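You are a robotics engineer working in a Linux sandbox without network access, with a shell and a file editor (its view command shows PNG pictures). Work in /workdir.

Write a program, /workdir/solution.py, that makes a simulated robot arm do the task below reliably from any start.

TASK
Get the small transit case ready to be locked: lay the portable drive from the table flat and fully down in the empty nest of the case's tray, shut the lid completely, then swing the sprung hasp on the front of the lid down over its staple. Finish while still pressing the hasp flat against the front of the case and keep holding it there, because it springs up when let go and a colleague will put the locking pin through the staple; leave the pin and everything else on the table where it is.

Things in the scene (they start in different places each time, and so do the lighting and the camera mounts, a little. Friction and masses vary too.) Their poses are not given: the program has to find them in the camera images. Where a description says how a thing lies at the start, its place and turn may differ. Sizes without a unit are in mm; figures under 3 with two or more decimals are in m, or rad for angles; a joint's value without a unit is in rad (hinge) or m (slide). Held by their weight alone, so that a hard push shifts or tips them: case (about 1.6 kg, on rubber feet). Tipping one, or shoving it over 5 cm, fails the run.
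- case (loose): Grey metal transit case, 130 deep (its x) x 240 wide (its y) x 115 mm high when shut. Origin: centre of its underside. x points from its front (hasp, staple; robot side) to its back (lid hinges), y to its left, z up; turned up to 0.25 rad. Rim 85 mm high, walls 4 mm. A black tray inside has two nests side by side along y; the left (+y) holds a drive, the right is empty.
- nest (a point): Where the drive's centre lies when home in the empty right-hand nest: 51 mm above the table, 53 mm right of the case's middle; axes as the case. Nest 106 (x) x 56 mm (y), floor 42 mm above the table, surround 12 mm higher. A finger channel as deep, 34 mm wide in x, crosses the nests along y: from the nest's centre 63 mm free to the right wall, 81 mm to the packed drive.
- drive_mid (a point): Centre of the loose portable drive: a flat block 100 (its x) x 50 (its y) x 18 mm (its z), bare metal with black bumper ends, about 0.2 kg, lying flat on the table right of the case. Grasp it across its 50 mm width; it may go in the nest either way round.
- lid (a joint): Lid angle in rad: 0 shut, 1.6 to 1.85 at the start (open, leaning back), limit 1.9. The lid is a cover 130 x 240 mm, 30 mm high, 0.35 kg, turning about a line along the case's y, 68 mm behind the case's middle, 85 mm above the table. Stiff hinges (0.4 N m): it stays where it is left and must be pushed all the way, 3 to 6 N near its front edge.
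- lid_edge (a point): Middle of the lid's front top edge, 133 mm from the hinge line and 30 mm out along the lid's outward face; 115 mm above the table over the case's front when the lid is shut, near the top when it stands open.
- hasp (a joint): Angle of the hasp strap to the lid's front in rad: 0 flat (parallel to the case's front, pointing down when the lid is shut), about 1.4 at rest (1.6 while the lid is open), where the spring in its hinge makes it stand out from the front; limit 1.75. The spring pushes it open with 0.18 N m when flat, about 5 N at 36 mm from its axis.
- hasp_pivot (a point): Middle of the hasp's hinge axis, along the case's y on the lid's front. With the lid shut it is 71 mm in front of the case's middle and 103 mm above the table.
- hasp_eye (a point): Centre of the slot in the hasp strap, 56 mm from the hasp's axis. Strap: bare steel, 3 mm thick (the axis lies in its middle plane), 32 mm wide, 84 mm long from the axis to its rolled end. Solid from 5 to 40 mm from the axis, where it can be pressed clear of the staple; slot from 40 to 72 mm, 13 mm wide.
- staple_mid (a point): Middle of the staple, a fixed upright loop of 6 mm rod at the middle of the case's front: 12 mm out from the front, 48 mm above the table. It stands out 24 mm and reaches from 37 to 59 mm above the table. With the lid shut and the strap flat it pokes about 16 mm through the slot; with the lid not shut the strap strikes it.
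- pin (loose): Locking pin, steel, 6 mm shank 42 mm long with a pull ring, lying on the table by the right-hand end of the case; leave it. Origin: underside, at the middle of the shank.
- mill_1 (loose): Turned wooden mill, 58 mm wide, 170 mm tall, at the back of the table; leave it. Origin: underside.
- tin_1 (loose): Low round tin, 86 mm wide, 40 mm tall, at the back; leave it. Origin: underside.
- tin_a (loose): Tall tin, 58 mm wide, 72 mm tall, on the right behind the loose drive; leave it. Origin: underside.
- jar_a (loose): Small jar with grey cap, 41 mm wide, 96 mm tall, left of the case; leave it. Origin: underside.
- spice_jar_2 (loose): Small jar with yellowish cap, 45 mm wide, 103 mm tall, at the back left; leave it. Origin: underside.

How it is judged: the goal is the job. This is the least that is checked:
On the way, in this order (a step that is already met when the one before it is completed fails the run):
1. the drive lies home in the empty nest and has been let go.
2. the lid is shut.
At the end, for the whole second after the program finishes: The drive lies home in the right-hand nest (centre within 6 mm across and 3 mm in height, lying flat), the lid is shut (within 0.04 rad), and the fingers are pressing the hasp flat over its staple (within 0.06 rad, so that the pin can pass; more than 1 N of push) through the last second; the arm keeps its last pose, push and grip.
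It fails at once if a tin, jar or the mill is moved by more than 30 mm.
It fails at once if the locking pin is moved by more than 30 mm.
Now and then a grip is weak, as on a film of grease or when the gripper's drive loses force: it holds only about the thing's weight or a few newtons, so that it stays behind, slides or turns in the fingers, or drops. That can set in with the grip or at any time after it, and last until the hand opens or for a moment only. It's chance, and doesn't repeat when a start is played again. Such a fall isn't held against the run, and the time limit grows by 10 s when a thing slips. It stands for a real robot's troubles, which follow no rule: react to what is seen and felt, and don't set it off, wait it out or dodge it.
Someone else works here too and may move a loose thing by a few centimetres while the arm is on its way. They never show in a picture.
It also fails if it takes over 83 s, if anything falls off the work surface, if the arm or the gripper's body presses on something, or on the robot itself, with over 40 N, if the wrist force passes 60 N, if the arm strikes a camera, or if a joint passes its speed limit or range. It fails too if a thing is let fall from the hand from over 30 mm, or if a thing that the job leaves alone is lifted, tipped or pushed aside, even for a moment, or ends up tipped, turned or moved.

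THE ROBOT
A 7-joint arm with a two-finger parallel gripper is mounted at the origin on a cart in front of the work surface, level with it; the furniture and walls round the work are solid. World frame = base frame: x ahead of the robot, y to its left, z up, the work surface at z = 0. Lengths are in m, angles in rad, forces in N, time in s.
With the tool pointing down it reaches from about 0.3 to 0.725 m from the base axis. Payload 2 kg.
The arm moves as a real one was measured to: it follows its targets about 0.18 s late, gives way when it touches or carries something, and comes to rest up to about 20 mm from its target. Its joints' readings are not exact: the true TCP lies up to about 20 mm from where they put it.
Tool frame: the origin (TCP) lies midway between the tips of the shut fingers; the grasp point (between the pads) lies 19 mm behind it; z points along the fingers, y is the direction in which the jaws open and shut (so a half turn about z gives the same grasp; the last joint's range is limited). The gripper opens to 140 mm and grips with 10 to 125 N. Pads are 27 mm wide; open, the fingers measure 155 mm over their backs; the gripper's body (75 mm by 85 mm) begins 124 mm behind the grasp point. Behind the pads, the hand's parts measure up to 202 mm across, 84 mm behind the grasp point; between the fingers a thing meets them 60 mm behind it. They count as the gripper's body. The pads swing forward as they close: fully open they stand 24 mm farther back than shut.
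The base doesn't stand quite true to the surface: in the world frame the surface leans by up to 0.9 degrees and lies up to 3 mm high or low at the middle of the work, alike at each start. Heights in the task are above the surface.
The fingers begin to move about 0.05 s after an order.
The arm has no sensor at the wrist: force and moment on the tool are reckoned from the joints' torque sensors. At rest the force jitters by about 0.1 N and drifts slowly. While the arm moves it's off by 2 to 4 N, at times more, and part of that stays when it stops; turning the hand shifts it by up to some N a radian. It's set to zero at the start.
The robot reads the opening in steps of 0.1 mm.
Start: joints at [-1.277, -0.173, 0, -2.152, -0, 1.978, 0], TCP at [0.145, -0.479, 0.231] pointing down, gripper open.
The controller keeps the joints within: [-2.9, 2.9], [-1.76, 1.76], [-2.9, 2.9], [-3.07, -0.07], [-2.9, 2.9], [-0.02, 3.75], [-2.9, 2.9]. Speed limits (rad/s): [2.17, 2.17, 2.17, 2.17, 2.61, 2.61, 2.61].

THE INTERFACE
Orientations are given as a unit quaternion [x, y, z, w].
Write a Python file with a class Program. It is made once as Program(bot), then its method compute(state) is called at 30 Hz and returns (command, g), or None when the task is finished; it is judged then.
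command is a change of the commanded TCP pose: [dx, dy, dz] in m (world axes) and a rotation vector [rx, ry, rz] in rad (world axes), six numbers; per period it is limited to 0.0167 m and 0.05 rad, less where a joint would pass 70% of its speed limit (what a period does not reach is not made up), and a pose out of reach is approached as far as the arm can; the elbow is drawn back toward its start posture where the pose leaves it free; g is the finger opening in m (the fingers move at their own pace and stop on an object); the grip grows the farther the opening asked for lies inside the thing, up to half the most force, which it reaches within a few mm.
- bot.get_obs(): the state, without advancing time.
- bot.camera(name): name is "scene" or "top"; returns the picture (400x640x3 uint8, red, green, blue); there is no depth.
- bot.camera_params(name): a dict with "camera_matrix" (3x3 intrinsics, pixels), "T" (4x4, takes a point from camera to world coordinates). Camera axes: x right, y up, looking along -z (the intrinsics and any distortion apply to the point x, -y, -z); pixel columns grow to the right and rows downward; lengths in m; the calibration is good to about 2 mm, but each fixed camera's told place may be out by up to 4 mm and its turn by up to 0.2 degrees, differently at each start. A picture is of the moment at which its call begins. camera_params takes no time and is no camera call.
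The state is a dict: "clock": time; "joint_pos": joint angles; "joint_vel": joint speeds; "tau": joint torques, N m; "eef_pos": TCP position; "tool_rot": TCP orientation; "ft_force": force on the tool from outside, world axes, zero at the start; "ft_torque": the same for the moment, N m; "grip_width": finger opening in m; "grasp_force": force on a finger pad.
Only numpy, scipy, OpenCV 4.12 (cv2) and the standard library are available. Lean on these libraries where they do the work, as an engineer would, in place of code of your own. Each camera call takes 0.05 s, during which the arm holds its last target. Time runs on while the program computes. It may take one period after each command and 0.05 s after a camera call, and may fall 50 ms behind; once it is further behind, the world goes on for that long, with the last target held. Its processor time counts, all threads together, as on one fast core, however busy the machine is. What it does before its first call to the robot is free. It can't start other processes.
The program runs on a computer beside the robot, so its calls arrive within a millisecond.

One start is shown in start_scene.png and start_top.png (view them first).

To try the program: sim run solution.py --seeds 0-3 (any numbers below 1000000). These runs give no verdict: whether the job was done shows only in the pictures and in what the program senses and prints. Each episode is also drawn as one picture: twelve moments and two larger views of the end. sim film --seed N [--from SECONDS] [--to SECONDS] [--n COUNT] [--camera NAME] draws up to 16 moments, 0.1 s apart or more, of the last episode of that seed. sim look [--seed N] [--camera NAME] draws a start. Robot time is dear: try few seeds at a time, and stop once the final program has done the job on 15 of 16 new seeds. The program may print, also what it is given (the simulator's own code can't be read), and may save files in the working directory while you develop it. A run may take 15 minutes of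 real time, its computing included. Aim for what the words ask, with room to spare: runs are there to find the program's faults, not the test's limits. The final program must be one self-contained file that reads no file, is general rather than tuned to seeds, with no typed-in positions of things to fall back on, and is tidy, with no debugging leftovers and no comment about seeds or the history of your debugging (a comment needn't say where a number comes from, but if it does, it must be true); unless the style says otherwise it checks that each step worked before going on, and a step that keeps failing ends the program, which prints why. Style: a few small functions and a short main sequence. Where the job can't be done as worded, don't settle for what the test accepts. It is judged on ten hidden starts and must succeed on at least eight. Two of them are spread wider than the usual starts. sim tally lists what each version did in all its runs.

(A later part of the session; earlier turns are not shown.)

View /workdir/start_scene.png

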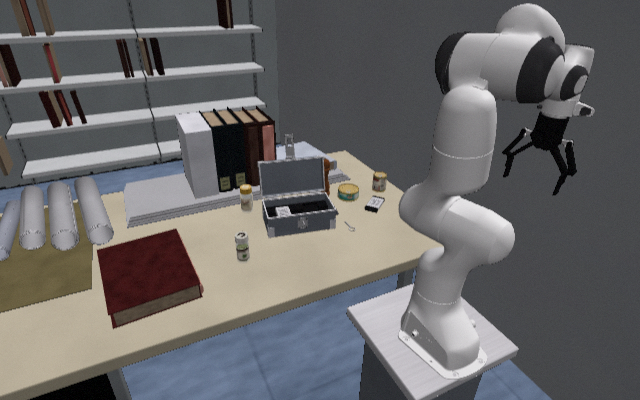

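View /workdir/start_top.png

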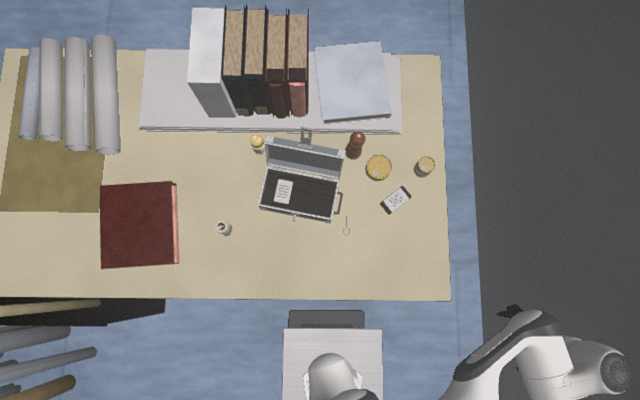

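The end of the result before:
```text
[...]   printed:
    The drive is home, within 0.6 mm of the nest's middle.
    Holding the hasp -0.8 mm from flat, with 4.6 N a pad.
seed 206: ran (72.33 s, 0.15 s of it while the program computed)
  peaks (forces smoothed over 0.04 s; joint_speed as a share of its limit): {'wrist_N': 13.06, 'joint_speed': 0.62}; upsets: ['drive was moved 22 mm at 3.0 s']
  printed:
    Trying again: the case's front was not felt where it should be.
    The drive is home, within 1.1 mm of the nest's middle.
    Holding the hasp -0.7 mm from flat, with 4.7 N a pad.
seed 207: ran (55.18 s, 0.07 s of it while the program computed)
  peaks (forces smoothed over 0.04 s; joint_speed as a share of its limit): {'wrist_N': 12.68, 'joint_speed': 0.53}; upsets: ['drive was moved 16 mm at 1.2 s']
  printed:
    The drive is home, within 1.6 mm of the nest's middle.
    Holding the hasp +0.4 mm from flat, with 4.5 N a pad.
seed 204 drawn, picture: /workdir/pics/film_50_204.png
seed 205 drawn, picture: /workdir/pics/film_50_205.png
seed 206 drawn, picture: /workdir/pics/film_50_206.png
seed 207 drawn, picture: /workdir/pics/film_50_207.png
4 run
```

```bash
cd /workdir; sim run solution.py --seeds 208-211; sim run solution.py --seeds 212-215; sim tally | tail -3; python3 - <<'E'
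import cv2,glob,numpy as np
T=[];S=[]
for s in range(200,216):
    im=cv2.imread(sorted(glob.glob(f'pics/film_*_{s}.png'))[-1])
    t=cv2.resize(im[800:960,190:450],None,fx=1.15,fy=1.15,interpolation=cv2.INTER_CUBIC);c=cv2.resize(im[880:990,800:940],(184*140//110,184),interpolation=cv2.INTER_CUBIC)
    x=np.hstack([t,c]);cv2.putText(x,str(s),(2,14),0,.5,(0,0,255));T.append(x)
cv2.imwrite('z.png',np.vstack([np.hstack(T[i:i+4]) for i in range(0,16,4)]))
E
```

View /workdir/z.png

```text
seed 208: ran (59.54 s, 0.07 s of it while the program computed)
  peaks (forces smoothed over 0.04 s; joint_speed as a share of its limit): {'wrist_N': 13.27, 'joint_speed': 0.6}
  printed:
    Trying again: the grip has gone weak.
    The drive is home, within 1.0 mm of the nest's middle.
    Holding the hasp -0.6 mm from flat, with 4.2 N a pad.
seed 209: ran (56.11 s, 0.07 s of it while the program computed)
  peaks (forces smoothed over 0.04 s; joint_speed as a share of its limit): {'wrist_N': 11.07, 'joint_speed': 0.52}
  printed:
    The drive is home, within 1.4 mm of the nest's middle.
    Holding the hasp +0.6 mm from flat, with 4.0 N a pad.
seed 210: ran (54.21 s, 0.07 s of it while the program computed)
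  peaks (forces smoothed over 0.04 s; joint_speed as a share of its limit): {'wrist_N': 11.39, 'joint_speed': 0.45}; upsets: ['drive was moved 23 mm at 1.8 s']
  printed:
    The drive is home, within 1.0 mm of the nest's middle.
    Holding the hasp +0.3 mm from flat, with 4.1 N a pad.
seed 211: ran (53.18 s, 0.07 s of it while the program computed)
  peaks (forces smoothed over 0.04 s; joint_speed as a share of its limit): {'wrist_N': 13.19, 'joint_speed': 0.53}; upsets: ['drive was moved 22 mm at 1.6 s']
  printed:
    The drive is home, within 1.0 mm of the nest's middle.
    Holding the hasp -0.0 mm from flat, with 4.6 N a pad.
seed 208 drawn, picture: /workdir/pics/film_54_208.png
seed 209 drawn, picture: /workdir/pics/film_54_209.png
seed 210 drawn, picture: /workdir/pics/film_54_210.png
seed 211 drawn, picture: /workdir/pics/film_54_211.png
4 run
seed 212: ran (53.78 s, 0.07 s of it while the program computed)
  peaks (forces smoothed over 0.04 s; joint_speed as a share of its limit): {'wrist_N': 12.66, 'joint_speed': 0.6}
  printed:
    The drive is home, within 0.7 mm of the nest's middle.
    Holding the hasp -0.8 mm from flat, with 4.5 N a pad.
seed 213: ran (75.93 s, 0.14 s of it while the program computed)
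  peaks (forces smoothed over 0.04 s; joint_speed as a share of its limit): {'wrist_N': 15.83, 'joint_speed': 0.65}
  printed:
    Trying again: the case's front was not felt where it should be.
    The drive is home, within 1.3 mm of the nest's middle.
    Trying again: the hand met an obstacle.
    Stopped: after 2 tries, the hand met an obstacle.
seed 214: ran (58.01 s, 0.07 s of it while the program computed)
  peaks (forces smoothed over 0.04 s; joint_speed as a share of its limit): {'wrist_N': 13.54, 'joint_speed': 0.53}; upsets: ['drive was moved 24 mm at 1.4 s']
  printed:
    Trying again: the grip has gone weak.
    The drive is home, within 0.9 mm of the nest's middle.
    Holding the hasp +0.3 mm from flat, with 4.2 N a pad.
seed 215: ran (31.86 s, 0.07 s of it while the program computed)
  peaks (forces smoothed over 0.04 s; joint_speed as a share of its limit): {'wrist_N': 8.16, 'joint_speed': 0.51}; upsets: ['drive was moved 25 mm at 1.4 s']
  printed:
    Trying again: the open case is not to be seen.
    Trying again: the open case is not to be seen.
    Trying again: the open case is not to be seen.
    Stopped: after 4 tries, the open case is not to be seen.
seed 212 drawn, picture: /workdir/pics/film_58_212.png
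seed 213 drawn, picture: /workdir/pics/film_58_213.png
seed 214 drawn, picture: /workdir/pics/film_58_214.png
seed 215 drawn, picture: /workdir/pics/film_58_215.png
4 run
version 13, dev.py: 2 runs, on seeds 100-101; peak wrist force 16 N, highest fall 2 mm, largest shift of a thing to be left alone 0 mm
version 14, dev.py: 2 runs, on seeds 7,101; peak wrist force 12 N, highest fall 0 mm, largest shift of a thing to be left alone 0 mm
version 15, solution.py as it stands: 16 runs, on seeds 200-215; peak wrist force 16 N, highest fall 1 mm, largest shift of a thing to be left alone 14 mm
```

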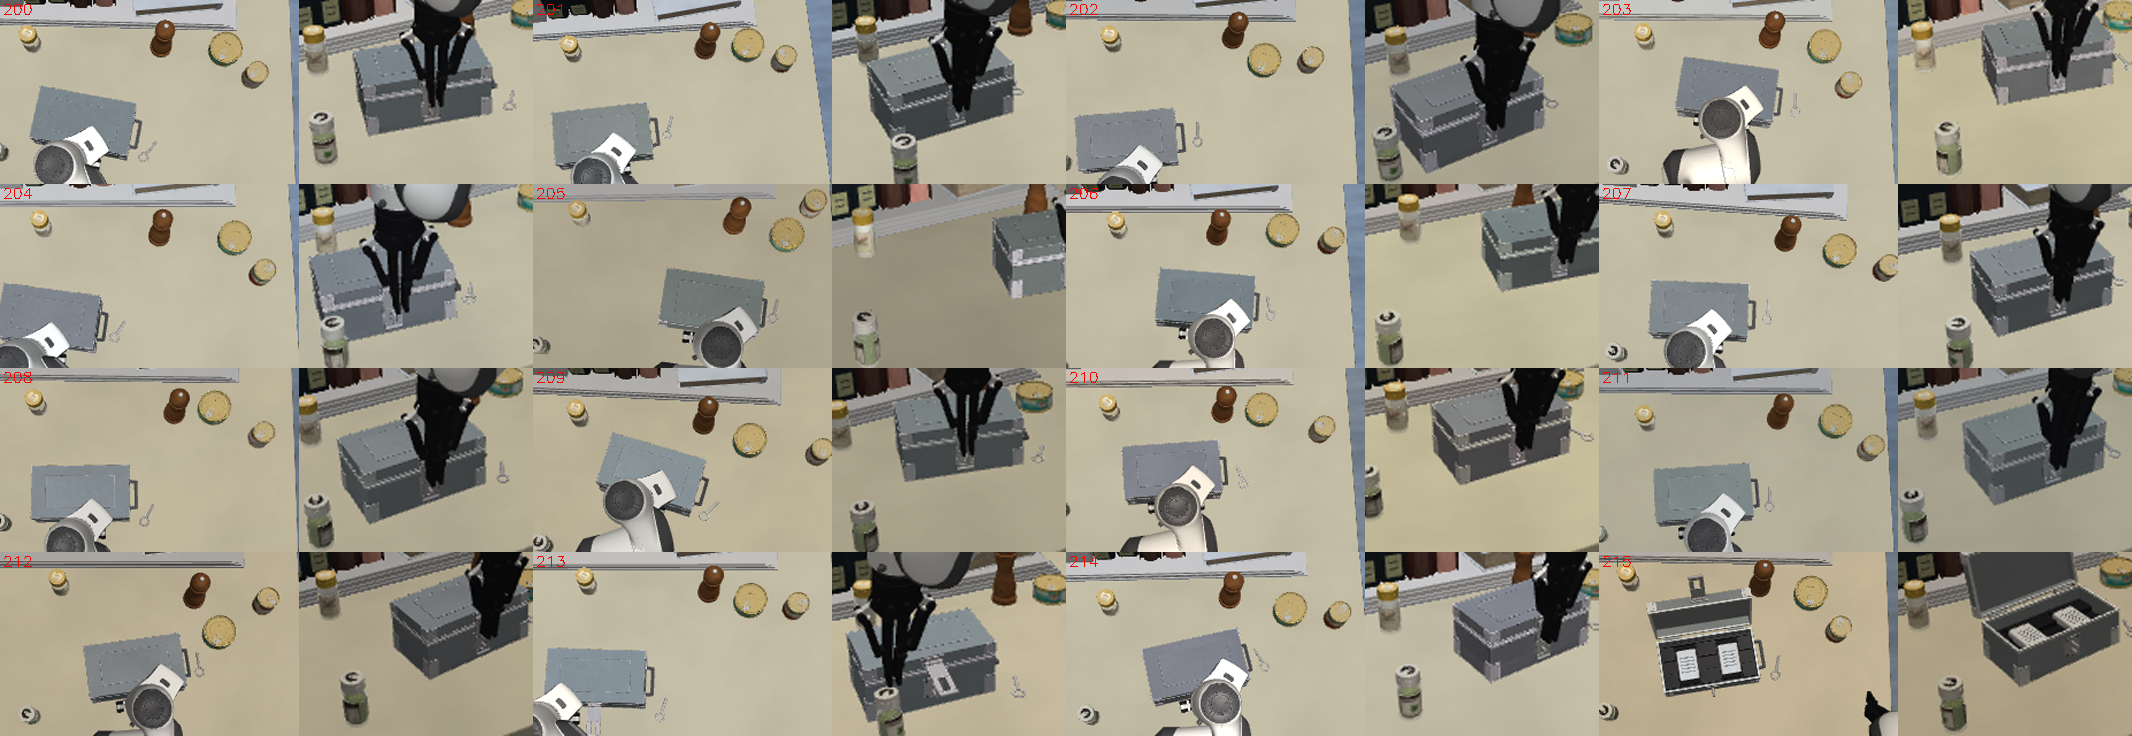

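```bash
cd /workdir; cp solution.py v15.py; cat solution.py devtail.py > dev.py; sim run dev.py --seeds 213; sim tally | tail -2; sim film --seed 213 --from 8 --to 24 --n 12 --camera top
```

```text
seed 213: ran (56.91 s, 0.14 s of it while the program computed)
  peaks (forces smoothed over 0.04 s; joint_speed as a share of its limit): {'wrist_N': 17.37, 'joint_speed': 0.6}
  printed:
      0.1 case [492.3 239.9 -47.9] drive [ 513.  -274.9 1210.5]
      2.5 case [492.2 239.9 -49.4] drive [ 513.  -274.8 1209.3]
      2.5   correct [-4.2 15.   0. ]
      7.4   push [-0. -0. -1.] [ 513.4 -275.2    4.2] off [ 0.4 -0.5  0. ] rot [ 6.2 -0.5 -2.1] dF [-0.6  2.9  9.2] g 3.1
      7.4   correct [  1.2  -3.3 -10.4]
     16.9   push [ 1. -0.  0.] [381.4 179.7  51.6] off [-0.1 -1.4 -3.4] rot [-4.6 19.8  6.2] dF [-3.7 -3.4 -0.2] g 62.1
     21.6   push [-0. -0. -1.] [497.2 175.9  57.5] off [0.8 0.2 0. ] rot [ 0.1 -0.6 -1.6] dF [-0.3 -0.4  0.6] g 62.5
     24.0   push [-0. -1. -0.] [496.8 151.2  70.8] off [ 1.6 -0.1  1.3] rot [ 2.  -5.2 -0. ] dF [-0.8  4.3  1.6] g 64.8
     28.5   push [-0. -0. -1.] [497.2 182.   47.7] off [0.5 0.3 0. ] rot [-0.1  2.3  0. ] dF [-1.3 -0.9  2.5] g 63.5
     33.6 case [492.4 239.9 -48.8] drive IN CASE [-0.4  0.1 -0.3]
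    The drive is home, within 0.4 mm of the nest's middle.
     33.6 find_lid_angle 1680.0000000000007
     44.7   push [-0. -0. -1.] [476.1 238.2  99.6] off [-2.3 -2.4  0. ] rot [-4.4  7.5 -3.3] dF [-4.7 -0.7  7.4] g 3.4
     44.7   gap/sunk 5.3 g 3.4
     44.7   correct [0.  0.  5.3]
    Trying again: the hand met an obstacle.
     51.5 find_shut_case [494.6 246.9 -46.8]
    Stopped: after 2 tries, the hand met an obstacle.
    key 2764142 q4min -2.916156031733536 q4max -1.6389113483038629
seed 213 drawn, picture: /workdir/pics/film_59_213.png
1 run
version 14, dev.py: 3 runs, on seeds 7,101,213; peak wrist force 17 N, highest fall 1 mm, largest shift of a thing to be left alone 15 mm
version 15, solution.py as it stands: 16 runs, on seeds 200-215; peak wrist force 16 N, highest fall 1 mm, largest shift of a thing to be left alone 14 mm
picture: /workdir/pics/part_4_213.png
```

```bash
cd /workdir && cat -n solution.py | sed -n 1,340p
```

```bash
cd /workdir && cat -n solution.py | sed -n 340,680p; cat devtail.py; cat tv.py
```

```text
     1	"""Lay the drive in the case's empty nest, shut the lid and hold the hasp flat.
     2	
     3	The top camera finds the case, the drive and the fingers. The last millimetres are found by
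     4	touch. Lengths are in m. Steps are generators that yield one command per control period.
     5	"""
     6	from collections import deque
     7	from contextlib import suppress
     8	
     9	import cv2
    10	import numpy as np
    11	from scipy.ndimage import map_coordinates
    12	from scipy.optimize import minimize
    13	from scipy.spatial.transform import Rotation
    14	
    15	DT = 1 / 30
    16	X, Y, Z = np.eye(3)
    17	BLUE, YELLOWNESS = np.float32([[0, 0, 1], [1, 0, -1]])  # weights of red, green and blue
    18	
    19	# The case, in its own frame.
    20	FRONT, SIDE, INSIDE_X, INSIDE_Y, RIM = -0.065, 0.120, 0.061, 0.116, 0.085
    21	NEST_Y, NEST_FLOOR, SURROUND = -0.053, 0.042, 0.054
    22	HINGE_X, LID_LENGTH, LID_HEIGHT = 0.068, 0.133, 0.030
    23	HASP_PIVOT, STRAP_HALF = np.array([-0.071, 0, 0.103]), 0.0015
    24	# The drive and the fingers.
    25	DRIVE_X, DRIVE_Y, DRIVE_HEIGHT, BRIGHT_X = 0.050, 0.025, 0.018, 0.040
    26	PAD_HALF, PAD_THICK = 0.0135, 0.0075
    27	GRIP_HEIGHT = 0.006  # of the fingertips above the held drive's underside
    28	SQUEEZE = 0.040      # opening asked for to hold the drive
    29	EMPTY_BELOW = 0.043  # fingers that close farther than this hold nothing
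    30	# Where the held drive's middle waits in front of the case and goes in, in the case's frame.
    31	STAND_OFF, ENTRY_Y, CARRY_HEIGHT = FRONT - DRIVE_X - 0.026, NEST_Y - 0.011, 0.055
    32	# The arm: modified DH rows (a, d, twist in quarter turns), and most of each joint's friction lag in rad.
    33	LINKS = [(0, 0.333, 0), (0, 0, -1), (0, 0.316, 1), (0.0825, 0, 1), (-0.0825, 0.384, -1), (0, 0, 1), (0.088, 0, 1)]
    34	DEAD_BAND = np.array([0.002, 0.009, 0.002, 0.0075, 0.009, 0.021, 0.016])
    35	YAW_TRIM = 0.011     # the hand really heads this far left of its reading
    36	
    37	
    38	class Setback(Exception):
    39	    """A step did not work."""
    40	
    41	
    42	class WeakGrip(Setback):
    43	    """The drive is still between the fingers, but they have lost their force."""
    44	
    45	
    46	def require(condition, complaint):
    47	    if not condition:
    48	        raise Setback(complaint)
    49	
    50	
    51	def persist(step, recover, tries, trouble_kind=Setback):
    52	    """Do a step, recovering and trying again when it fails."""
    53	    for tries_left in reversed(range(tries)):
    54	        try:
    55	            return (yield from step())
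    56	        except trouble_kind as trouble:
    57	            require(tries_left, f"after {tries} tries, {trouble}")
    58	            print(f"Trying again: {trouble}.")
    59	        yield from recover()
    60	
    61	
    62	def turn(yaw):
    63	    return Rotation.from_euler("z", yaw)
    64	
    65	
    66	def world(pose, points):
    67	    """World coordinates of points given in the frame pose = (x, y, yaw)."""
    68	    return np.asarray(points) @ turn(pose[2]).as_matrix().T + [pose[0], pose[1], 0]
    69	
    70	
    71	def relative(pose, frame):
    72	    """A drive's pose in another frame; either way round counts the same."""
    73	    x, y, _ = turn(-frame[2]).apply([*(pose - frame)[:2], 0])
    74	    return np.array([x, y, (pose[2] - frame[2] + np.pi / 2) % np.pi - np.pi / 2])
    75	
    76	
    77	def pointing(yaw, tilt=0.0):
    78	    """Tool pointing down, its tips swung forward by tilt, its jaws square to the heading yaw."""
    79	    return Rotation.from_euler("ZYX", [yaw, -tilt, np.pi])
    80	
    81	
    82	def pad_retreat(opening):
    83	    """How far the fingertips stand behind the TCP: they swing on 100 mm links."""
    84	    return 0.1 * (np.cos(0.05) - np.sqrt(1 - (opening / 0.2 - 0.05) ** 2))
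    85	
    86	
    87	def on_lid(angle, along, out, y):
    88	    """Case-frame point `along` the lid from its hinge and `out` from its lower edge."""
    89	    c, s = np.cos(angle), np.sin(angle)
    90	    return np.stack(np.broadcast_arrays(HINGE_X - along * c + out * s, y, RIM + along * s + out * c), -1)
    91	
    92	
    93	# ---------------------------------------------------------------- seeing
    94	
    95	class View:
    96	    """A picture from the top camera, in one colour. Blue sets bare metal off from the yellowish table."""
    97	
    98	    def __init__(self, bot, colour=BLUE):
    99	        self.image = bot.camera("top") @ colour
   100	        params = bot.camera_params("top")
   101	        self.K, self.T = params["camera_matrix"], params["T"]
   102	
   103	    def project(self, points):
   104	        q = ((points - self.T[:3, 3]) @ self.T[:3, :3] * [1, -1, -1]) @ self.K.T
   105	        return q[..., :2] / q[..., 2:]
   106	
   107	    def sample(self, points):
   108	        u = self.project(points)
   109	        return map_coordinates(self.image, [u[..., 1], u[..., 0]], order=1, mode="nearest")
   110	
   111	    def ray(self, pixel):
   112	        """Line of sight through a pixel, scaled to rise by one."""
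   113	        d = self.T[:3, :3] @ (np.linalg.solve(self.K, [*pixel, 1]) * [1, -1, -1])
   114	        return d / d[2]
   115	
   116	
   117	def grid(xs, ys, z):
   118	    return np.stack(np.broadcast_arrays(xs[:, None], ys[None], z), -1)
   119	
   120	
   121	def search(view, pattern, half, z, frame, xs, ys, yaws, step=0.004):
   122	    """Best match of pattern(x, y) in a plan view at height z. Returns (pose, correlation)."""
   123	    n = np.int32(np.array(half) / step)
   124	    area = grid(np.arange(xs[0] - half[0], xs[1] + half[0], step),
   125	                np.arange(ys[0] - half[1], ys[1] + half[1], step), z)
   126	    area = world(frame, area)
   127	    plan = view.sample(area)
   128	    patch = step * grid(np.arange(-n[0], n[0] + 1), np.arange(-n[1], n[1] + 1), 0)
   129	    found = []
   130	    for yaw in yaws:
   131	        q = world((0, 0, -yaw), patch)
   132	        template = pattern(q[..., 0], q[..., 1]).astype(np.float32)
   133	        _, score, _, (j, i) = cv2.minMaxLoc(cv2.matchTemplate(plan, template, cv2.TM_CCOEFF_NORMED))
   134	        found.append((np.array([*area[i + n[0], j + n[1], :2], frame[2] + yaw]), score))
   135	    return max(found, key=lambda f: f[1])
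   136	
   137	
   138	def outline(hx, hy, z, y=0.0, x=0.0):
   139	    """Pairs of points just inside and just outside a level rectangle: shape (2, n, 3)."""
   140	    t, one = np.linspace(-0.8, 0.8, 20), np.ones(20)
   141	    return np.array([np.vstack([np.c_[x + a, y + b, z * one] for s in (1, -1)
   142	                                for a, b in ((s * (hx + d) * one, t * hy), (t * hx, s * (hy + d) * one))])
   143	                     for d in (-0.0025, 0.0025)])
   144	
   145	
   146	def refine(view, pairs, pose):
   147	    """The nearby pose at which each pair's first point is brightest against its second."""
   148	    def cost(p):
   149	        bright, dark = view.sample(world(p, pairs))
   150	        return np.mean(dark - bright)
   151	    simplex = np.vstack([pose, pose + np.diag([0.002, 0.002, 0.02])])
   152	    return minimize(cost, pose, method="Nelder-Mead", options=dict(initial_simplex=simplex, xatol=1e-4, fatol=1)).x
   153	
   154	
   155	def find_case(view):
   156	    """Pose of the open case, from its black inside and the packed drive."""
   157	    def pattern(x, y):
   158	        return (abs(x) > INSIDE_X) | (abs(y) > INSIDE_Y) | (abs(x) < BRIGHT_X) & (abs(y + NEST_Y) < DRIVE_Y)
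   159	    pose, score = search(view, pattern, (0.08, 0.135), RIM, (0, 0, 0), (0.35, 0.75), (-0.2, 0.35),
   160	                         np.arange(-0.5, 0.51, 0.05))
   161	    require(score > 0.55, "the open case is not to be seen")
   162	    packed = outline(BRIGHT_X, DRIVE_Y, NEST_FLOOR + DRIVE_HEIGHT, -NEST_Y)
   163	    return refine(view, np.hstack([outline(INSIDE_X, INSIDE_Y, RIM)[::-1], packed]), pose)
   164	
   165	
   166	def find_shut_case(view, near):
   167	    """Pose of the shut case, from its grey silhouette, which at half height looks a little oversize."""
   168	    hx, hy, z = 0.01 - FRONT, SIDE + 0.005, (RIM + LID_HEIGHT) / 2
   169	    pose, score = search(view, lambda x, y: (abs(x) > hx) | (abs(y) > hy), (0.1, 0.15), z, near,
   170	                         (-0.06, 0.06), (-0.06, 0.06), np.arange(-0.3, 0.31, 0.05))
   171	    require(score > 0.55, "the shut case is not to be seen")
   172	    return refine(view, outline(hx, hy, z)[::-1], pose)
   173	
   174	
   175	def find_drive(view, case):
   176	    """Pose of the loose drive and whether it is in the case."""
   177	    def on_black(x, y):
   178	        return (abs(x) < BRIGHT_X) & (abs(y) < DRIVE_Y)
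   179	
   180	    def on_table(x, y):
   181	        return np.where((abs(x) < DRIVE_X) & (abs(y) < DRIVE_Y), 1.2 * (abs(x) < BRIGHT_X), 1)
   182	    yaws, top = np.arange(-np.pi / 2, np.pi / 2, 0.1), NEST_FLOOR + DRIVE_HEIGHT
   183	    pose, score = search(view, on_black, (0.048, 0.036), top, case, (-0.03, 0.03), (-0.09, 0.005), yaws)
   184	    if score > 0.55:
   185	        return refine(view, outline(BRIGHT_X, DRIVE_Y, top), pose), True
   186	    pose, score = search(view, on_table, (0.06, 0.06), DRIVE_HEIGHT, (0, 0, 0), (0.26, 0.72), (-0.42, 0.25), yaws)
   187	    require(score > 0.6, "the drive is not to be seen")
   188	    bumper = (DRIVE_X - BRIGHT_X) / 2
   189	    ends = [outline(bumper, DRIVE_Y, DRIVE_HEIGHT, x=s * (BRIGHT_X + bumper))[::-1] for s in (1, -1)]
   190	    return refine(view, np.hstack(ends), pose), False
   191	
   192	
   193	def find_lid_angle(view, case):
   194	    """Angle of the open lid, from the bright trim along its front edge."""
   195	    angles, ys = np.arange(0.9, 1.95, 0.01), np.linspace(-0.11, 0.11, 40)
   196	    trim, inside = (view.sample(world(case, on_lid(angles[:, None], along, 0, ys))) for along in (0.131, 0.124))
   197	    return angles[np.mean(trim - inside, axis=1).argmax()]
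   198	
   199	
   200	def find_finger(view, empty, arm, side, reach=12, zoom=5):
   201	    """How far one black finger is seen from where the arm believes it is, and how badly it fits.
   202	
   203	    `empty` is a view of the same place without the hand.
   204	    """
   205	    def corners(length):
   206	        return arm.pos + arm.rot.apply([[x, side * (arm.opening / 2 + back * (PAD_THICK + 0.1 * z)),
   207	                                         -pad_retreat(arm.opening) - z]
   208	                                        for x in (-PAD_HALF, PAD_HALF) for z in (0, length) for back in (0, 1)])
   209	    tip = view.project(corners(0.025))
   210	    low, high = np.int32(tip.min(0)) - 3, np.int32(tip.max(0)) + 5
   211	
   212	    def silhouette(length):
   213	        hull = cv2.convexHull(np.int32((view.project(corners(length)) - low + 0.5) * zoom))
   214	        return cv2.fillConvexPoly(np.zeros((high - low)[::-1] * zoom, np.float32), hull, 1)
   215	    cover = np.clip((empty.image - view.image) / np.maximum(empty.image - 25, 30), 0, 1)
   216	    cover = cv2.resize(cover[low[1] - reach:high[1] + reach, low[0] - reach:high[0] + reach], None, fx=zoom, fy=zoom)
   217	    mask = cv2.dilate(silhouette(0.025), np.ones((4 * zoom + 1,) * 2))
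   218	    misfit, _, place, _ = cv2.minMaxLoc(cv2.matchTemplate(cover, silhouette(0.055), cv2.TM_SQDIFF, mask=mask))
   219	    pixel = tip.mean(0)
   220	    shift = (view.ray(pixel + np.array(place) / zoom - reach) - view.ray(pixel)) * (arm.pos[2] - view.T[2, 3])
   221	    return shift, misfit / mask.sum()
   222	
   223	
   224	def find_hand(view, empty, arm):
   225	    """The hand's level shift from its believed place. A half-hidden finger counts for little."""
   226	    shifts, misfits = zip(*(find_finger(view, empty, arm, side) for side in (1, -1)))
   227	    require(min(misfits) < 0.15, "the fingers are not to be seen")
   228	    return np.average(shifts, axis=0, weights=np.power(misfits, -3))
   229	
   230	
   231	# ---------------------------------------------------------------- moving
   232	
   233	def jacobian(joints, tcp):
   234	    frame, origin, columns = np.eye(3), np.zeros(3), []
   235	    for (a, d, twist), q in zip(LINKS, joints):
   236	        c, s = np.cos(q), np.sin(q)
   237	        level = 1 - abs(twist)
   238	        origin = origin + a * frame[:, 0]
   239	        frame = frame @ [[1, 0, 0], [0, level, -twist], [0, twist, level]] @ [[c, -s, 0], [s, c, 0], [0, 0, 1]]
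   240	        origin = origin + d * frame[:, 2]
   241	        columns.append([*np.cross(frame[:, 2], tcp - origin), *frame[:, 2]])
   242	    return np.transpose(columns)
   243	
   244	
   245	class Arm:
   246	    """Leads the TCP along a reference in the camera's frame, making up for sag and stiction."""
   247	
   248	    def __init__(self, state):
   249	        self.state = state
   250	        self.bias = np.zeros(3)  # true less read position; it turns with the arm about the base
   251	        self.ref, self.ref_rot = self.pos, self.rot
   252	        self.trail = deque([(self.ref, self.ref_rot)] * 8, maxlen=8)  # as long as the arm's lag
   253	        self.slack = np.zeros(7)  # side of its dead band each joint is led on, -1 to 1
   254	        self.error = np.zeros(6)
   255	        self.owed = np.zeros(6)  # command not yet sent
   256	        self.free_force = state["ft_force"]  # the force reading when last touching nothing
   257	        self.grip = self.opening
   258	        self.holding = False
   259	
   260	    @property
   261	    def bearing(self):
   262	        return turn(np.arctan2(self.state["eef_pos"][1], self.state["eef_pos"][0]))
   263	
   264	    @property
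   265	    def pos(self):
   266	        return self.state["eef_pos"] + self.bearing.apply(self.bias)
   267	
   268	    @property
   269	    def rot(self):
   270	        return turn(YAW_TRIM) * Rotation.from_quat(self.state["tool_rot"])
   271	
   272	    @property
   273	    def opening(self):
   274	        return self.state["grip_width"]
   275	
   276	    def restart(self, ref):
   277	        self.ref = ref
   278	        self.trail.extend([(ref, self.ref_rot)] * self.trail.maxlen)
   279	
   280	    def ease_off(self, overrun):
   281	        self.owed[:3] -= overrun
   282	        self.restart(self.ref - overrun)
   283	
   284	    def correct(self, shift):
   285	        """Learn that the tool is really shifted from where it was believed to be."""
   286	        self.bias += self.bearing.inv().apply(shift)
   287	        self.restart(self.ref + shift)
   288	
   289	    def step(self, ref, rot=None, pushing=np.zeros(3)):
   290	        """One period of PI tracking. Errors along `pushing` are left alone, so the arm gives way there."""
   291	        if self.holding and self.opening < EMPTY_BELOW:
   292	            self.holding = False
   293	            raise Setback("the drive slipped out of the fingers")
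   294	        rot = self.ref_rot if rot is None else rot
   295	        due, due_rot = self.trail[0]
   296	        error = np.r_[due - self.pos, (due_rot * self.rot.inv()).as_rotvec()]
   297	        error[:3] -= pushing * (pushing @ error[:3])
   298	        error /= 1 + (np.linalg.norm(ref - due) / 0.025) ** 2  # at speed, the error is mostly lag
   299	        change = np.r_[ref - self.ref, (rot * self.ref_rot.inv()).as_rotvec()] + np.repeat([0.06, 0.025], 3) * error
   300	        self.owed += 0.75 * (error - self.error)
   301	        self.ref, self.ref_rot, self.error = ref, rot, error
   302	        self.trail.append((ref, rot))
   303	        yield self.command_for(change), self.grip
   304	
   305	    def command_for(self, change):
   306	        """Lead each reversing joint across its dead band; keep what exceeds the speed limits for later."""
   307	        J = jacobian(self.state["joint_pos"], self.state["eef_pos"])
   308	        inverse = np.linalg.pinv(J)
   309	        slack = np.clip(self.slack + np.clip(inverse @ change / 0.001, -0.5, 0.5), -1, 1)
   310	        self.owed += change + J @ (DEAD_BAND * (slack - self.slack))
   311	        command = self.owed / max(1, abs(inverse @ self.owed).max() / 0.046,
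   312	                                  np.linalg.norm(self.owed[:3]) / 0.016, np.linalg.norm(self.owed[3:]) / 0.049)
   313	        self.owed, self.slack = self.owed - command, slack
   314	        return command
   315	
   316	    def wait(self, seconds):
   317	        for _ in range(round(seconds / DT)):
   318	            yield from self.step(self.ref)
   319	
   320	    def follow(self, path, seconds, gently=False):
   321	        """Run smoothly along path(u) = (position, rotation), u from 0 to 1; if `gently`, stop at an obstacle."""
   322	        for u in np.linspace(0, 1, int(seconds / DT) + 2)[1:]:
   323	            yield from self.step(*path(u * u * (3 - 2 * u)))
   324	            if np.linalg.norm(self.owed) > 0.015:
   325	                yield from self.step(self.ref)
   326	            if gently and np.linalg.norm(self.state["ft_force"] - self.free_force) > 14:
   327	                self.ease_off(self.ref - self.pos)
   328	                raise Setback("the hand met an obstacle")
   329	        if not gently:
   330	            self.free_force = self.state["ft_force"]
   331	
   332	    def move(self, goal, rot=None, speed=0.25, gently=False):
   333	        start, start_rot = self.ref, self.ref_rot
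   334	        rot = start_rot if rot is None else rot
   335	        spin = (rot * start_rot.inv()).as_rotvec()
   336	        wrist_way = goal - start - 0.5 * (rot.apply(Z) - start_rot.apply(Z))
   337	        way = max(np.linalg.norm(goal - start), np.linalg.norm(wrist_way))
   338	        seconds = max(way / speed, np.linalg.norm(spin) / 0.7, 2.5 * np.sqrt(way))
   339	        yield from self.follow(lambda u: (start + u * (goal - start), Rotation.from_rotvec(u * spin) * start_rot),
   340	                               seconds, gently)
```

```text
   340	                               seconds, gently)
   341	
   342	    def settle(self, within=0.0012, seconds=1.5):
   343	        """Wait, for `seconds` at most, until the tool stays near its reference."""
   344	        calm = 0
   345	        for _ in range(round(seconds / DT)):
   346	            yield from self.step(self.ref)
   347	            twist = (self.ref_rot * self.rot.inv()).as_rotvec()
   348	            calm = calm + 1 if abs(self.ref - self.pos).max() < within and abs(twist[2]) < 6 * within else 0
   349	            if calm == 5:
   350	                return
   351	
   352	    def push(self, direction, reach, speed=0.016, firmness=2.5):
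   353	        """Creep on until the arm stalls and the force rises by `firmness`. Returns where, or None."""
   354	        places, forces, free = [], [], None
   355	        for _ in range(int((reach + 0.015) / speed / DT)):
   356	            yield from self.step(self.ref + speed * DT * direction, pushing=direction)
   357	            places.append(self.pos @ direction)
   358	            forces.append(-self.state["ft_force"] @ direction)
   359	            if len(places) < 8:
   360	                continue
   361	            stalled = abs(places[-1] - places[-4]) < 0.6 * speed * DT
   362	            if free is None or not stalled:
   363	                free = np.median(forces[-10:-3])
   364	            if stalled and forces[-1] > free + firmness or forces[-1] > np.median(forces[:8]) + firmness + 7:
   365	                return self.pos
   366	        return None
   367	
   368	    def touch(self, direction, reach, what, **how):
   369	        """Feel for a surface and ease off. Returns where the TCP was stopped."""
   370	        place = yield from self.push(direction, reach, **how)
   371	        self.ease_off(direction * ((self.ref - self.pos) @ direction))
   372	        require(place is not None, f"{what} was not felt where it should be")
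   373	        return place
   374	
   375	    def set_grip(self, opening):
   376	        self.holding = False
   377	        for self.grip in np.linspace(self.opening, opening, int(abs(opening - self.opening) / 0.003) + 2):
   378	            yield from self.step(self.ref)
   379	        yield from self.wait(0.25)
   380	
   381	
   382	# ---------------------------------------------------------------- the steps
   383	
   384	def hand_in(arm, case):
   385	    """Where the TCP is being led, in the case's frame."""
   386	    return np.array([*relative(np.array([*arm.ref[:2], 0]), case)[:2], arm.ref[2]])
   387	
   388	
   389	def lookouts(drive):
   390	    """Two places where the arm hides nothing that matters: close beside the drive, and well aside."""
   391	    x = 0.44
   392	    gap = np.interp(drive[0] - x, [0.03, 0.11], [0.13, 0.05])
   393	    return (np.array([x, np.clip(drive[1] - gap, -0.42, -0.26), 0.115]),
   394	            np.array([x, np.clip(drive[1] - 0.13, -0.42, -0.34), 0.13]))
   395	
   396	
   397	def tool_for_corner(case, corner, tilt, side, opening):
   398	    """Tool pose that puts the fingertips' far (side 1) or near (-1) corner on a case-frame point."""
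   399	    rot = pointing(case[2], tilt)
   400	    return world(case, corner) + rot.apply([-side * PAD_HALF, 0, pad_retreat(opening)]), rot
   401	
   402	
   403	def grip_drive(arm, place):
   404	    """Close on the drive, with the fingertips ending up at `place`."""
   405	    yield from arm.move(place - pad_retreat(2 * DRIVE_Y) * Z)
   406	    yield from arm.settle(0.0015, 1.0)
   407	    yield from arm.set_grip(SQUEEZE)
   408	    if not EMPTY_BELOW < arm.opening < 2 * DRIVE_Y + 0.002:
   409	        yield from arm.set_grip(0.07)
   410	        raise Setback("the drive is not square between the fingers")
   411	    arm.holding = True
   412	
   413	
   414	def set_down(arm):
   415	    """Lower the held drive onto the table below and let go."""
   416	    yield from arm.move(np.array([*arm.ref[:2], min(arm.ref[2], 0.03)]), speed=0.1, gently=True)
   417	    yield from arm.touch(-Z, 0.035, "the table", speed=0.025)
   418	    yield from arm.set_grip(0.07)
   419	
   420	
   421	def regrip(arm):
   422	    yield from set_down(arm)
   423	    yield from grip_drive(arm, np.array([*arm.ref[:2], GRIP_HEIGHT]))
   424	
   425	
   426	def pick_drive(arm, view, drive, in_case):
   427	    """Straddle the drive, feel for what it lies on, and grip it across its middle."""
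   428	    opening, floor = (0.072, SURROUND) if in_case else (0.08, 0.0)
   429	    behind = pad_retreat(opening)
   430	    drive = relative(drive, np.zeros(3))
   431	    sight = view.ray(view.project(arm.pos))
   432	    arm.grip = opening
   433	    yield from arm.move(world(drive, [0, 0, 0.13]), pointing(drive[2]))
   434	    yield from arm.settle(0.005)
   435	    yield from arm.move(world(drive, [0, 0, floor + 0.035 - behind]), speed=0.1, gently=True)
   436	    place = yield from arm.touch(-Z, 0.055, "the surface beside the drive", speed=0.02)
   437	    height = place[2] + behind
   438	    if in_case:
   439	        floor = min(NEST_FLOOR, SURROUND, key=lambda z: abs(z - height))
   440	    require(abs(height - floor) < 0.022, "the fingers came down on something")
   441	    arm.correct((floor - height) * sight)
   442	
   443	    tips = max(floor + 0.002, SURROUND - 0.004) if in_case else GRIP_HEIGHT
   444	    yield from grip_drive(arm, world(drive, [0, 0, tips]))
   445	
   446	
   447	def carry_to_front(arm, case):
   448	    """Bring the drive low round the case's corner to its front, minding the grip."""
   449	    x, y, _ = hand_in(arm, case)
   450	    in_case = x > FRONT and abs(y) < SIDE
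   451	    z = RIM + 0.03 if in_case else CARRY_HEIGHT
   452	    for goal, rot in ((np.array([*arm.ref[:2], z]), None),
   453	                      (world(case, [STAND_OFF, max(y, -0.22), z]), pointing(case[2])),
   454	                      (world(case, [STAND_OFF - 0.005, ENTRY_Y, z]), None),
   455	                      (world(case, [STAND_OFF, ENTRY_Y, CARRY_HEIGHT]), None)):
   456	        for command in arm.move(goal, rot, speed=0.17, gently=True):
   457	            yield command
   458	            if not in_case and arm.state["grasp_force"] < 25 and arm.opening > 2 * DRIVE_Y - 0.003:
   459	                raise WeakGrip("the grip has gone weak")
   460	
   461	
   462	def feel_for_nest(arm, case, leeway):
   463	    """Touch the case's front with the drive, then the tray, then the right wall with a finger.
   464	
   465	    Returns the TCP's place with the drive square over the nest and level with its surround.
   466	    `leeway` is how far from its usual height the drive may sit in the fingers.
   467	    """
   468	    ahead, left = turn(case[2]).apply([X, Y])
   469	    place = yield from arm.touch(ahead, 0.05, "the case's front")
   470	    x = (place - world(case, [FRONT - DRIVE_X, 0, 0])) @ ahead
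   471	    require(abs(x) < 0.02, "the drive is off-centre in the hand, or the case has moved")
   472	
   473	    yield from arm.move(world(case, [x + FRONT - DRIVE_X - 0.015, ENTRY_Y, RIM + 0.025]))
   474	    yield from arm.move(world(case, [x, ENTRY_Y, RIM + 0.025]), speed=0.15, gently=True)
   475	    yield from arm.settle(0.003)
   476	    yield from arm.move(world(case, [x, ENTRY_Y, SURROUND + 0.02]), speed=0.04, gently=True)
   477	    tray = (yield from arm.touch(-Z, 0.03, "the tray"))[2]
   478	    usual = SURROUND + GRIP_HEIGHT - pad_retreat(2 * DRIVE_Y)
   479	    require(abs(tray - usual) < leeway, "the drive has slid or turned in the fingers, or met something")
   480	
   481	    yield from arm.move(world(case, [x, ENTRY_Y - 0.005, tray + 0.012]), speed=0.025)
   482	    place = yield from arm.touch(-left, 0.028, "the case's right wall")
   483	    y = (place - world(case, [0, DRIVE_Y + PAD_THICK - INSIDE_Y, 0])) @ left
   484	    require(abs(y) < 0.014, "the case has moved")
   485	    return world(case, [x, NEST_Y + y, tray])
   486	
   487	
   488	def seat_drive(arm, case, nest):
   489	    """Lower the drive into the nest, trying round about if it catches, and let go."""
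   490	    for offset in turn(case[2]).apply(0.003 * np.array([0 * X, X, -X, Y, -Y])):
   491	        yield from arm.move(nest + offset + 0.012 * Z, speed=0.04)
   492	        yield from arm.settle()
   493	        place = yield from arm.touch(-Z, 0.03, "the nest's floor", speed=0.012)
   494	        if nest[2] - place[2] > GRIP_HEIGHT - 0.0015:
   495	            yield from arm.set_grip(0.068)
   496	            return
   497	    raise Setback("the drive does not go into the nest")
   498	
   499	
   500	def put_down(arm, case):
   501	    """Lay the held drive on the table in front of the case, to start afresh."""
   502	    x, y, z = hand_in(arm, case)
   503	    if x > FRONT - DRIVE_X + 0.03 and abs(y) < INSIDE_Y:
   504	        z = RIM + 0.04
   505	        yield from arm.move(world(case, [x, y, z]))
   506	    x = FRONT - DRIVE_X - 0.04
   507	    yield from arm.move(world(case, [x, y, z]))
   508	    yield from set_down(arm)
   509	
   510	
   511	def shut_lid(arm, case, angle):
   512	    """Hook the open fingers behind the lid, astride the hasp, draw it over and press it down.
   513	
   514	    Pulling on both sides alike keeps the case from swinging round on its feet. The fingertips
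   515	    reach only a little below the lid's edge, which keeps them above the mill.
   516	    """
   517	    arm.grip, above = 0.11, 0.26
   518	    far = np.linalg.norm(world(case, on_lid(angle, LID_LENGTH, LID_HEIGHT, 0))[:2])
   519	    tilt = np.interp(far, [0.64, 0.82], [0.2, 0.48])  # leaning the fingers out adds reach
   520	
   521	    def hook(a):
   522	        slope, overlap = min(a, np.pi / 2 - tilt), np.interp(a, [0.7, 1.2, 1.9], [0.028, 0.021, 0.016])
   523	        corner = on_lid(a, LID_LENGTH, LID_HEIGHT, 0) + overlap * np.array([np.cos(slope), 0, -np.sin(slope)])
   524	        return tool_for_corner(case, corner, tilt, -1, arm.grip)
   525	    start, rot = hook(angle)
   526	    behind = start + turn(case[2]).apply(0.02 * X)
   527	    yield from arm.move(world(case, [-0.06, 0, above]), rot)
   528	    yield from arm.settle(0.012)
   529	    yield from arm.move(np.array([*behind[:2], above]), speed=0.2, gently=True)
   530	    yield from arm.move(behind, speed=0.06, gently=True)
   531	    yield from arm.move(start, speed=0.04, gently=True)
   532	    yield from arm.follow(lambda u: hook(angle + u * (0.18 - angle)), 3.3, gently=True)
   533	    place = yield from arm.touch(-Z, 0.04, "the shut lid", firmness=5.0)
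   534	    sunk = hook(0)[0][2] - place[2]
   535	    require(abs(sunk) < 0.009, "the lid does not go right down")
   536	    arm.correct(sunk * Z)
   537	    yield from arm.move(arm.ref + 0.04 * Z)
   538	
   539	
   540	def press_hasp(arm, case):
   541	    """Feel for the case's front, then sweep the strap down with the fingertips and lean on it."""
   542	    tilt, beside, ahead = 0.18, 0.07, turn(case[2]).apply(X)
   543	
   544	    def at(*corner):
   545	        return tool_for_corner(case, corner, tilt, 1, arm.grip)
   546	
   547	    def on_strap(a):
   548	        along, out = np.array([[-np.sin(a), 0, -np.cos(a)], [-np.cos(a), 0, np.sin(a)]])
   549	        return at(*HASP_PIVOT + (0.033 - 0.003 * a) * along + STRAP_HALF * out)
   550	    arm.grip = 0.008
   551	    yield from arm.move(*at(FRONT - 0.026, beside, 0.145))
   552	    yield from arm.move(*at(FRONT - 0.022, beside, 0.068), speed=0.08, gently=True)
   553	    yield from arm.wait(0.2)
   554	    place = yield from arm.touch(ahead, 0.045, "the case's front")
   555	    arm.correct(((at(FRONT, beside, 0)[0] - place) @ ahead) * ahead)
   556	
   557	    yield from arm.move(*at(FRONT - 0.025, beside, 0.135))
   558	    yield from arm.move(*at(FRONT - 0.033, 0, 0.135))
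   559	    yield from arm.move(*on_strap(1.9))
   560	    yield from arm.settle(0.002)
   561	    yield from arm.follow(lambda u: on_strap(1.9 - 1.6 * u), 2.5, gently=True)
   562	    # Dragging a little downward keeps the lid shut and the case on its feet.
   563	    place = yield from arm.push(np.cos(0.25) * ahead - np.sin(0.25) * Z, 0.03, speed=0.01, firmness=1.5)
   564	    require(place is not None, "the hasp did not come up against the case")
   565	    for _ in range(15):
   566	        yield np.zeros(6), arm.grip
   567	    gap = (on_strap(0)[0] - arm.pos) @ ahead
   568	    require(-0.004 < gap < 0.002, "the hasp does not lie flat")
   569	    require(arm.state["grasp_force"] > 2, "the hasp is not being pressed")
   570	    print(f"Holding the hasp {gap * 1000:+.1f} mm from flat, with {arm.state['grasp_force']:.1f} N a pad.")
   571	
   572	
   573	# ---------------------------------------------------------------- the job
   574	
   575	class Program:
   576	    def __init__(self, bot):
   577	        self.bot, self.arm = bot, Arm(bot.get_obs())
   578	        self.first_view = self.view = self.case = self.aside = None
   579	        self.steps = self.job()
   580	
   581	    def compute(self, state):
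   582	        self.arm.state = state
   583	        try:
   584	            return next(self.steps, None)
   585	        except Setback as trouble:
   586	            print(f"Stopped: {trouble}.")
   587	            return None
   588	
   589	    def job(self):
   590	        self.first_view = View(self.bot)
   591	        self.case = find_case(self.first_view)
   592	        drive, _ = find_drive(self.first_view, self.case)
   593	        beside, self.aside = lookouts(drive)
   594	        yield from self.look(beside)
   595	        yield from persist(self.stow_drive, self.recover_drive, 4)
   596	        angle = find_lid_angle(self.view, self.case)
   597	        yield from persist(lambda: shut_lid(self.arm, self.case, angle), self.recover_lid, 2)
   598	        yield from persist(lambda: press_hasp(self.arm, self.case), self.recover_hasp, 2)
   599	
   600	    def look(self, lookout):
   601	        """Stand at a lookout with the fingers in view, and take a picture."""
   602	        self.arm.grip = 0.1
   603	        yield from self.arm.move(lookout, pointing(0, 0.55))
   604	        yield from self.arm.wait(0.4)
   605	        self.view = View(self.bot)
   606	
   607	    def withdraw(self, height=0.135, x=-0.035):
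   608	        """Rise to `height`, draw back to the case's `x` if over it, and look from aside."""
   609	        arm = self.arm
   610	        if arm.ref[2] < height - 0.01:
   611	            yield from arm.move(np.array([*arm.ref[:2], height]), speed=0.15)
   612	            yield from arm.settle(0.015)
   613	        here = hand_in(arm, self.case)
   614	        if here[0] > x and abs(here[1]) < SIDE:
   615	            yield from arm.move(world(self.case, [x, *here[1:]]))
   616	        yield from self.look(self.aside)
   617	
   618	    def drive_is_home(self, within):
   619	        """Whether the last picture shows every edge of the drive that near its place in the nest."""
   620	        self.case = find_case(self.view)
   621	        x, y, yaw = abs(relative(find_drive(self.view, self.case)[0], self.case) - [0, NEST_Y, 0])
   622	        off = max(x + DRIVE_Y * yaw, y + DRIVE_X * yaw)
   623	        if off < within:
   624	            print(f"The drive is home, within {off * 1000:.1f} mm of the nest's middle.")
   625	        return off < within
   626	
   627	    def stow_drive(self):
   628	        if self.drive_is_home(0.002):  # so near the nest's middle that it cannot rest on an edge
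   629	            return
   630	        drive, in_case = find_drive(self.view, self.case)
   631	        self.arm.correct(find_hand(self.view, self.first_view, self.arm))
   632	        yield from pick_drive(self.arm, self.view, drive, in_case)
   633	        if abs(relative(drive, self.case)[1]) > SIDE + 0.1:  # the arm does not hide the case yet
   634	            self.case = find_case(View(self.bot))
   635	        yield from persist(lambda: carry_to_front(self.arm, self.case), lambda: regrip(self.arm), 4, WeakGrip)
   636	        nest = yield from feel_for_nest(self.arm, self.case, 0.016 if in_case else 0.007)
   637	        yield from seat_drive(self.arm, self.case, nest)
   638	        yield from self.withdraw()
   639	        require(self.drive_is_home(0.0048), "the drive is not seen in its nest")
   640	
   641	    def recover_drive(self):
   642	        if self.arm.holding:
   643	            try:
   644	                yield from put_down(self.arm, self.case)
   645	            except Setback as trouble:
   646	                print(f"While putting the drive down: {trouble}.")
   647	                yield from self.arm.set_grip(0.07)
   648	        yield from self.withdraw()
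   649	
   650	    def recover_lid(self):
   651	        yield from self.withdraw(height=0.3, x=-0.16)
   652	        with suppress(Setback):  # a half-shut lid hides the inside
   653	            self.case = find_case(self.view)
   654	
   655	    def recover_hasp(self):
   656	        yield from self.arm.move(self.arm.ref + turn(self.case[2]).apply([-0.025, 0, 0.01]))
   657	        yield from self.withdraw(height=0.16)
   658	        self.case = find_shut_case(View(self.bot, YELLOWNESS), self.case)

# ---- development instrumentation
import pickle, functools, inspect
np.set_printoptions(precision=1,suppress=True,linewidth=160)
_V=[None];_L=[];_P=[];_A=[None];_tag=['']
def _t(): return '%5.1f'%_A[0].state['clock']
def _wrapf(n):
    f=globals()[n]
    def g(*a,**k):
        r=f(*a,**k); print(_t(),n,(r[0]*1e3,r[1]) if isinstance(r,tuple) else r*1e3 if r is not None else r); return r
    globals()[n]=g
for n in('find_shut_case','find_lid_angle'):_wrapf(n)
_fd=find_drive
def find_drive(v,c):
    r=_fd(v,c);v is _V[0] or print(_t(),'case',c*1e3,'drive',*(('IN CASE',(relative(r[0],c)-[0,NEST_Y,0])*1e3) if r[1] else (r[0]*1e3,)));_V[0]=v;return r
def _wrapg(n):
    f=globals()[n]
    def g(*a,**k):
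        _tag[0]=n; r=yield from f(*a,**k); _snap(n); return r
    globals()[n]=g
def _snap(n):
    if SNAP:_P.append((n,_B[0].get_obs(),{c:(_B[0].camera(c),_B[0].camera_params(c)) for c in('top','scene')}))
for n in('pick_drive','feel_for_nest','seat_drive','put_down','shut_lid','press_hasp'):_wrapg(n)
_c=Arm.correct
def _corr(s,sh):
    if np.any(sh):print(_t(),'  correct',sh*1e3)
    _c(s,sh)
Arm.correct=_corr
_p=Arm.push
def _push(s,d,*a,**k):
    f=s.state['ft_force'];r=yield from _p(s,d,*a,**k); e=s.pos-s.ref
    print(_t(),'  push',d,None if r is None else r*1e3,'off',(e-d*(e@d))*1e3,'rot',(s.rot*s.ref_rot.inv()).as_rotvec()*1e3,'dF',s.state['ft_force']-f,'g %.1f'%s.state['grasp_force']);return r
Arm.push=_push
_rq=require
def require(c,t):
    if t in('the hasp does not lie flat','the lid does not go right down'): L=inspect.currentframe().f_back.f_locals;print(_t(),'  gap/sunk %.1f'%(L.get('gap',L.get('sunk'))*1e3),'g %.1f'%_A[0].state['grasp_force'])
    _rq(c,t)
_B=[None];_Prog=Program
class Program(_Prog):
    def __init__(s,bot):
        super().__init__(bot);_A[0]=s.arm;_B[0]=bot;s.key=int(bot.camera_params('top')['T'][0,3]*1e7);_snap('start')
    def look(s,*a,**k):
        _tag[0]='look';yield from super().look(*a,**k);_snap('look')
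    def compute(s,st):
        r=super().compute(st);a=s.arm
        r=inject(s,r)
        _L.append(dict(st,pos=a.pos,ref=a.ref,rerr=(a.rot*a.ref_rot.inv()).as_rotvec(),tag=_tag[0],cmd=None if r is None else r[0]))
        if r is None:
            _snap('end');pickle.dump((_L,_P),open(f'data/run_{s.key}.pkl','wb'));print('key',s.key,'q4min',min(l['joint_pos'][3] for l in _L),'q4max',max(l['joint_pos'][3] for l in _L))
        return r
SNAP=True
def inject(s,r): return r
import pickle,numpy as np,solution as S
class B:
    def __init__(s,d):s.d=d
    def camera(s,n):return s.d[n][0]
    def camera_params(s,n):return s.d[n][1]
if __name__=='__main__':
  np.set_printoptions(precision=1,suppress=True)
  f=S.search
  def g(*a,**k):
    r=f(*a,**k);print(round(r[1],2),end=' ');return r
  S.search=g
  for i in range(12):
    v=S.View(B(pickle.load(open(f'data/{i}.pkl','rb'))));c=S.find_case(v);d=S.find_drive(v,c);print(c*1e3,d[0]*1e3,d[1],S.find_lid_angle(v,c))
  for u in [(240,112),(290,114),(200,114),(270,130)]:
    v=S.View(B(pickle.load(open(f'data/0.pkl','rb'))));print(u,(v.T[:3,3]+v.ray(u)*(0.02-v.T[2,3]))*1e3)
```

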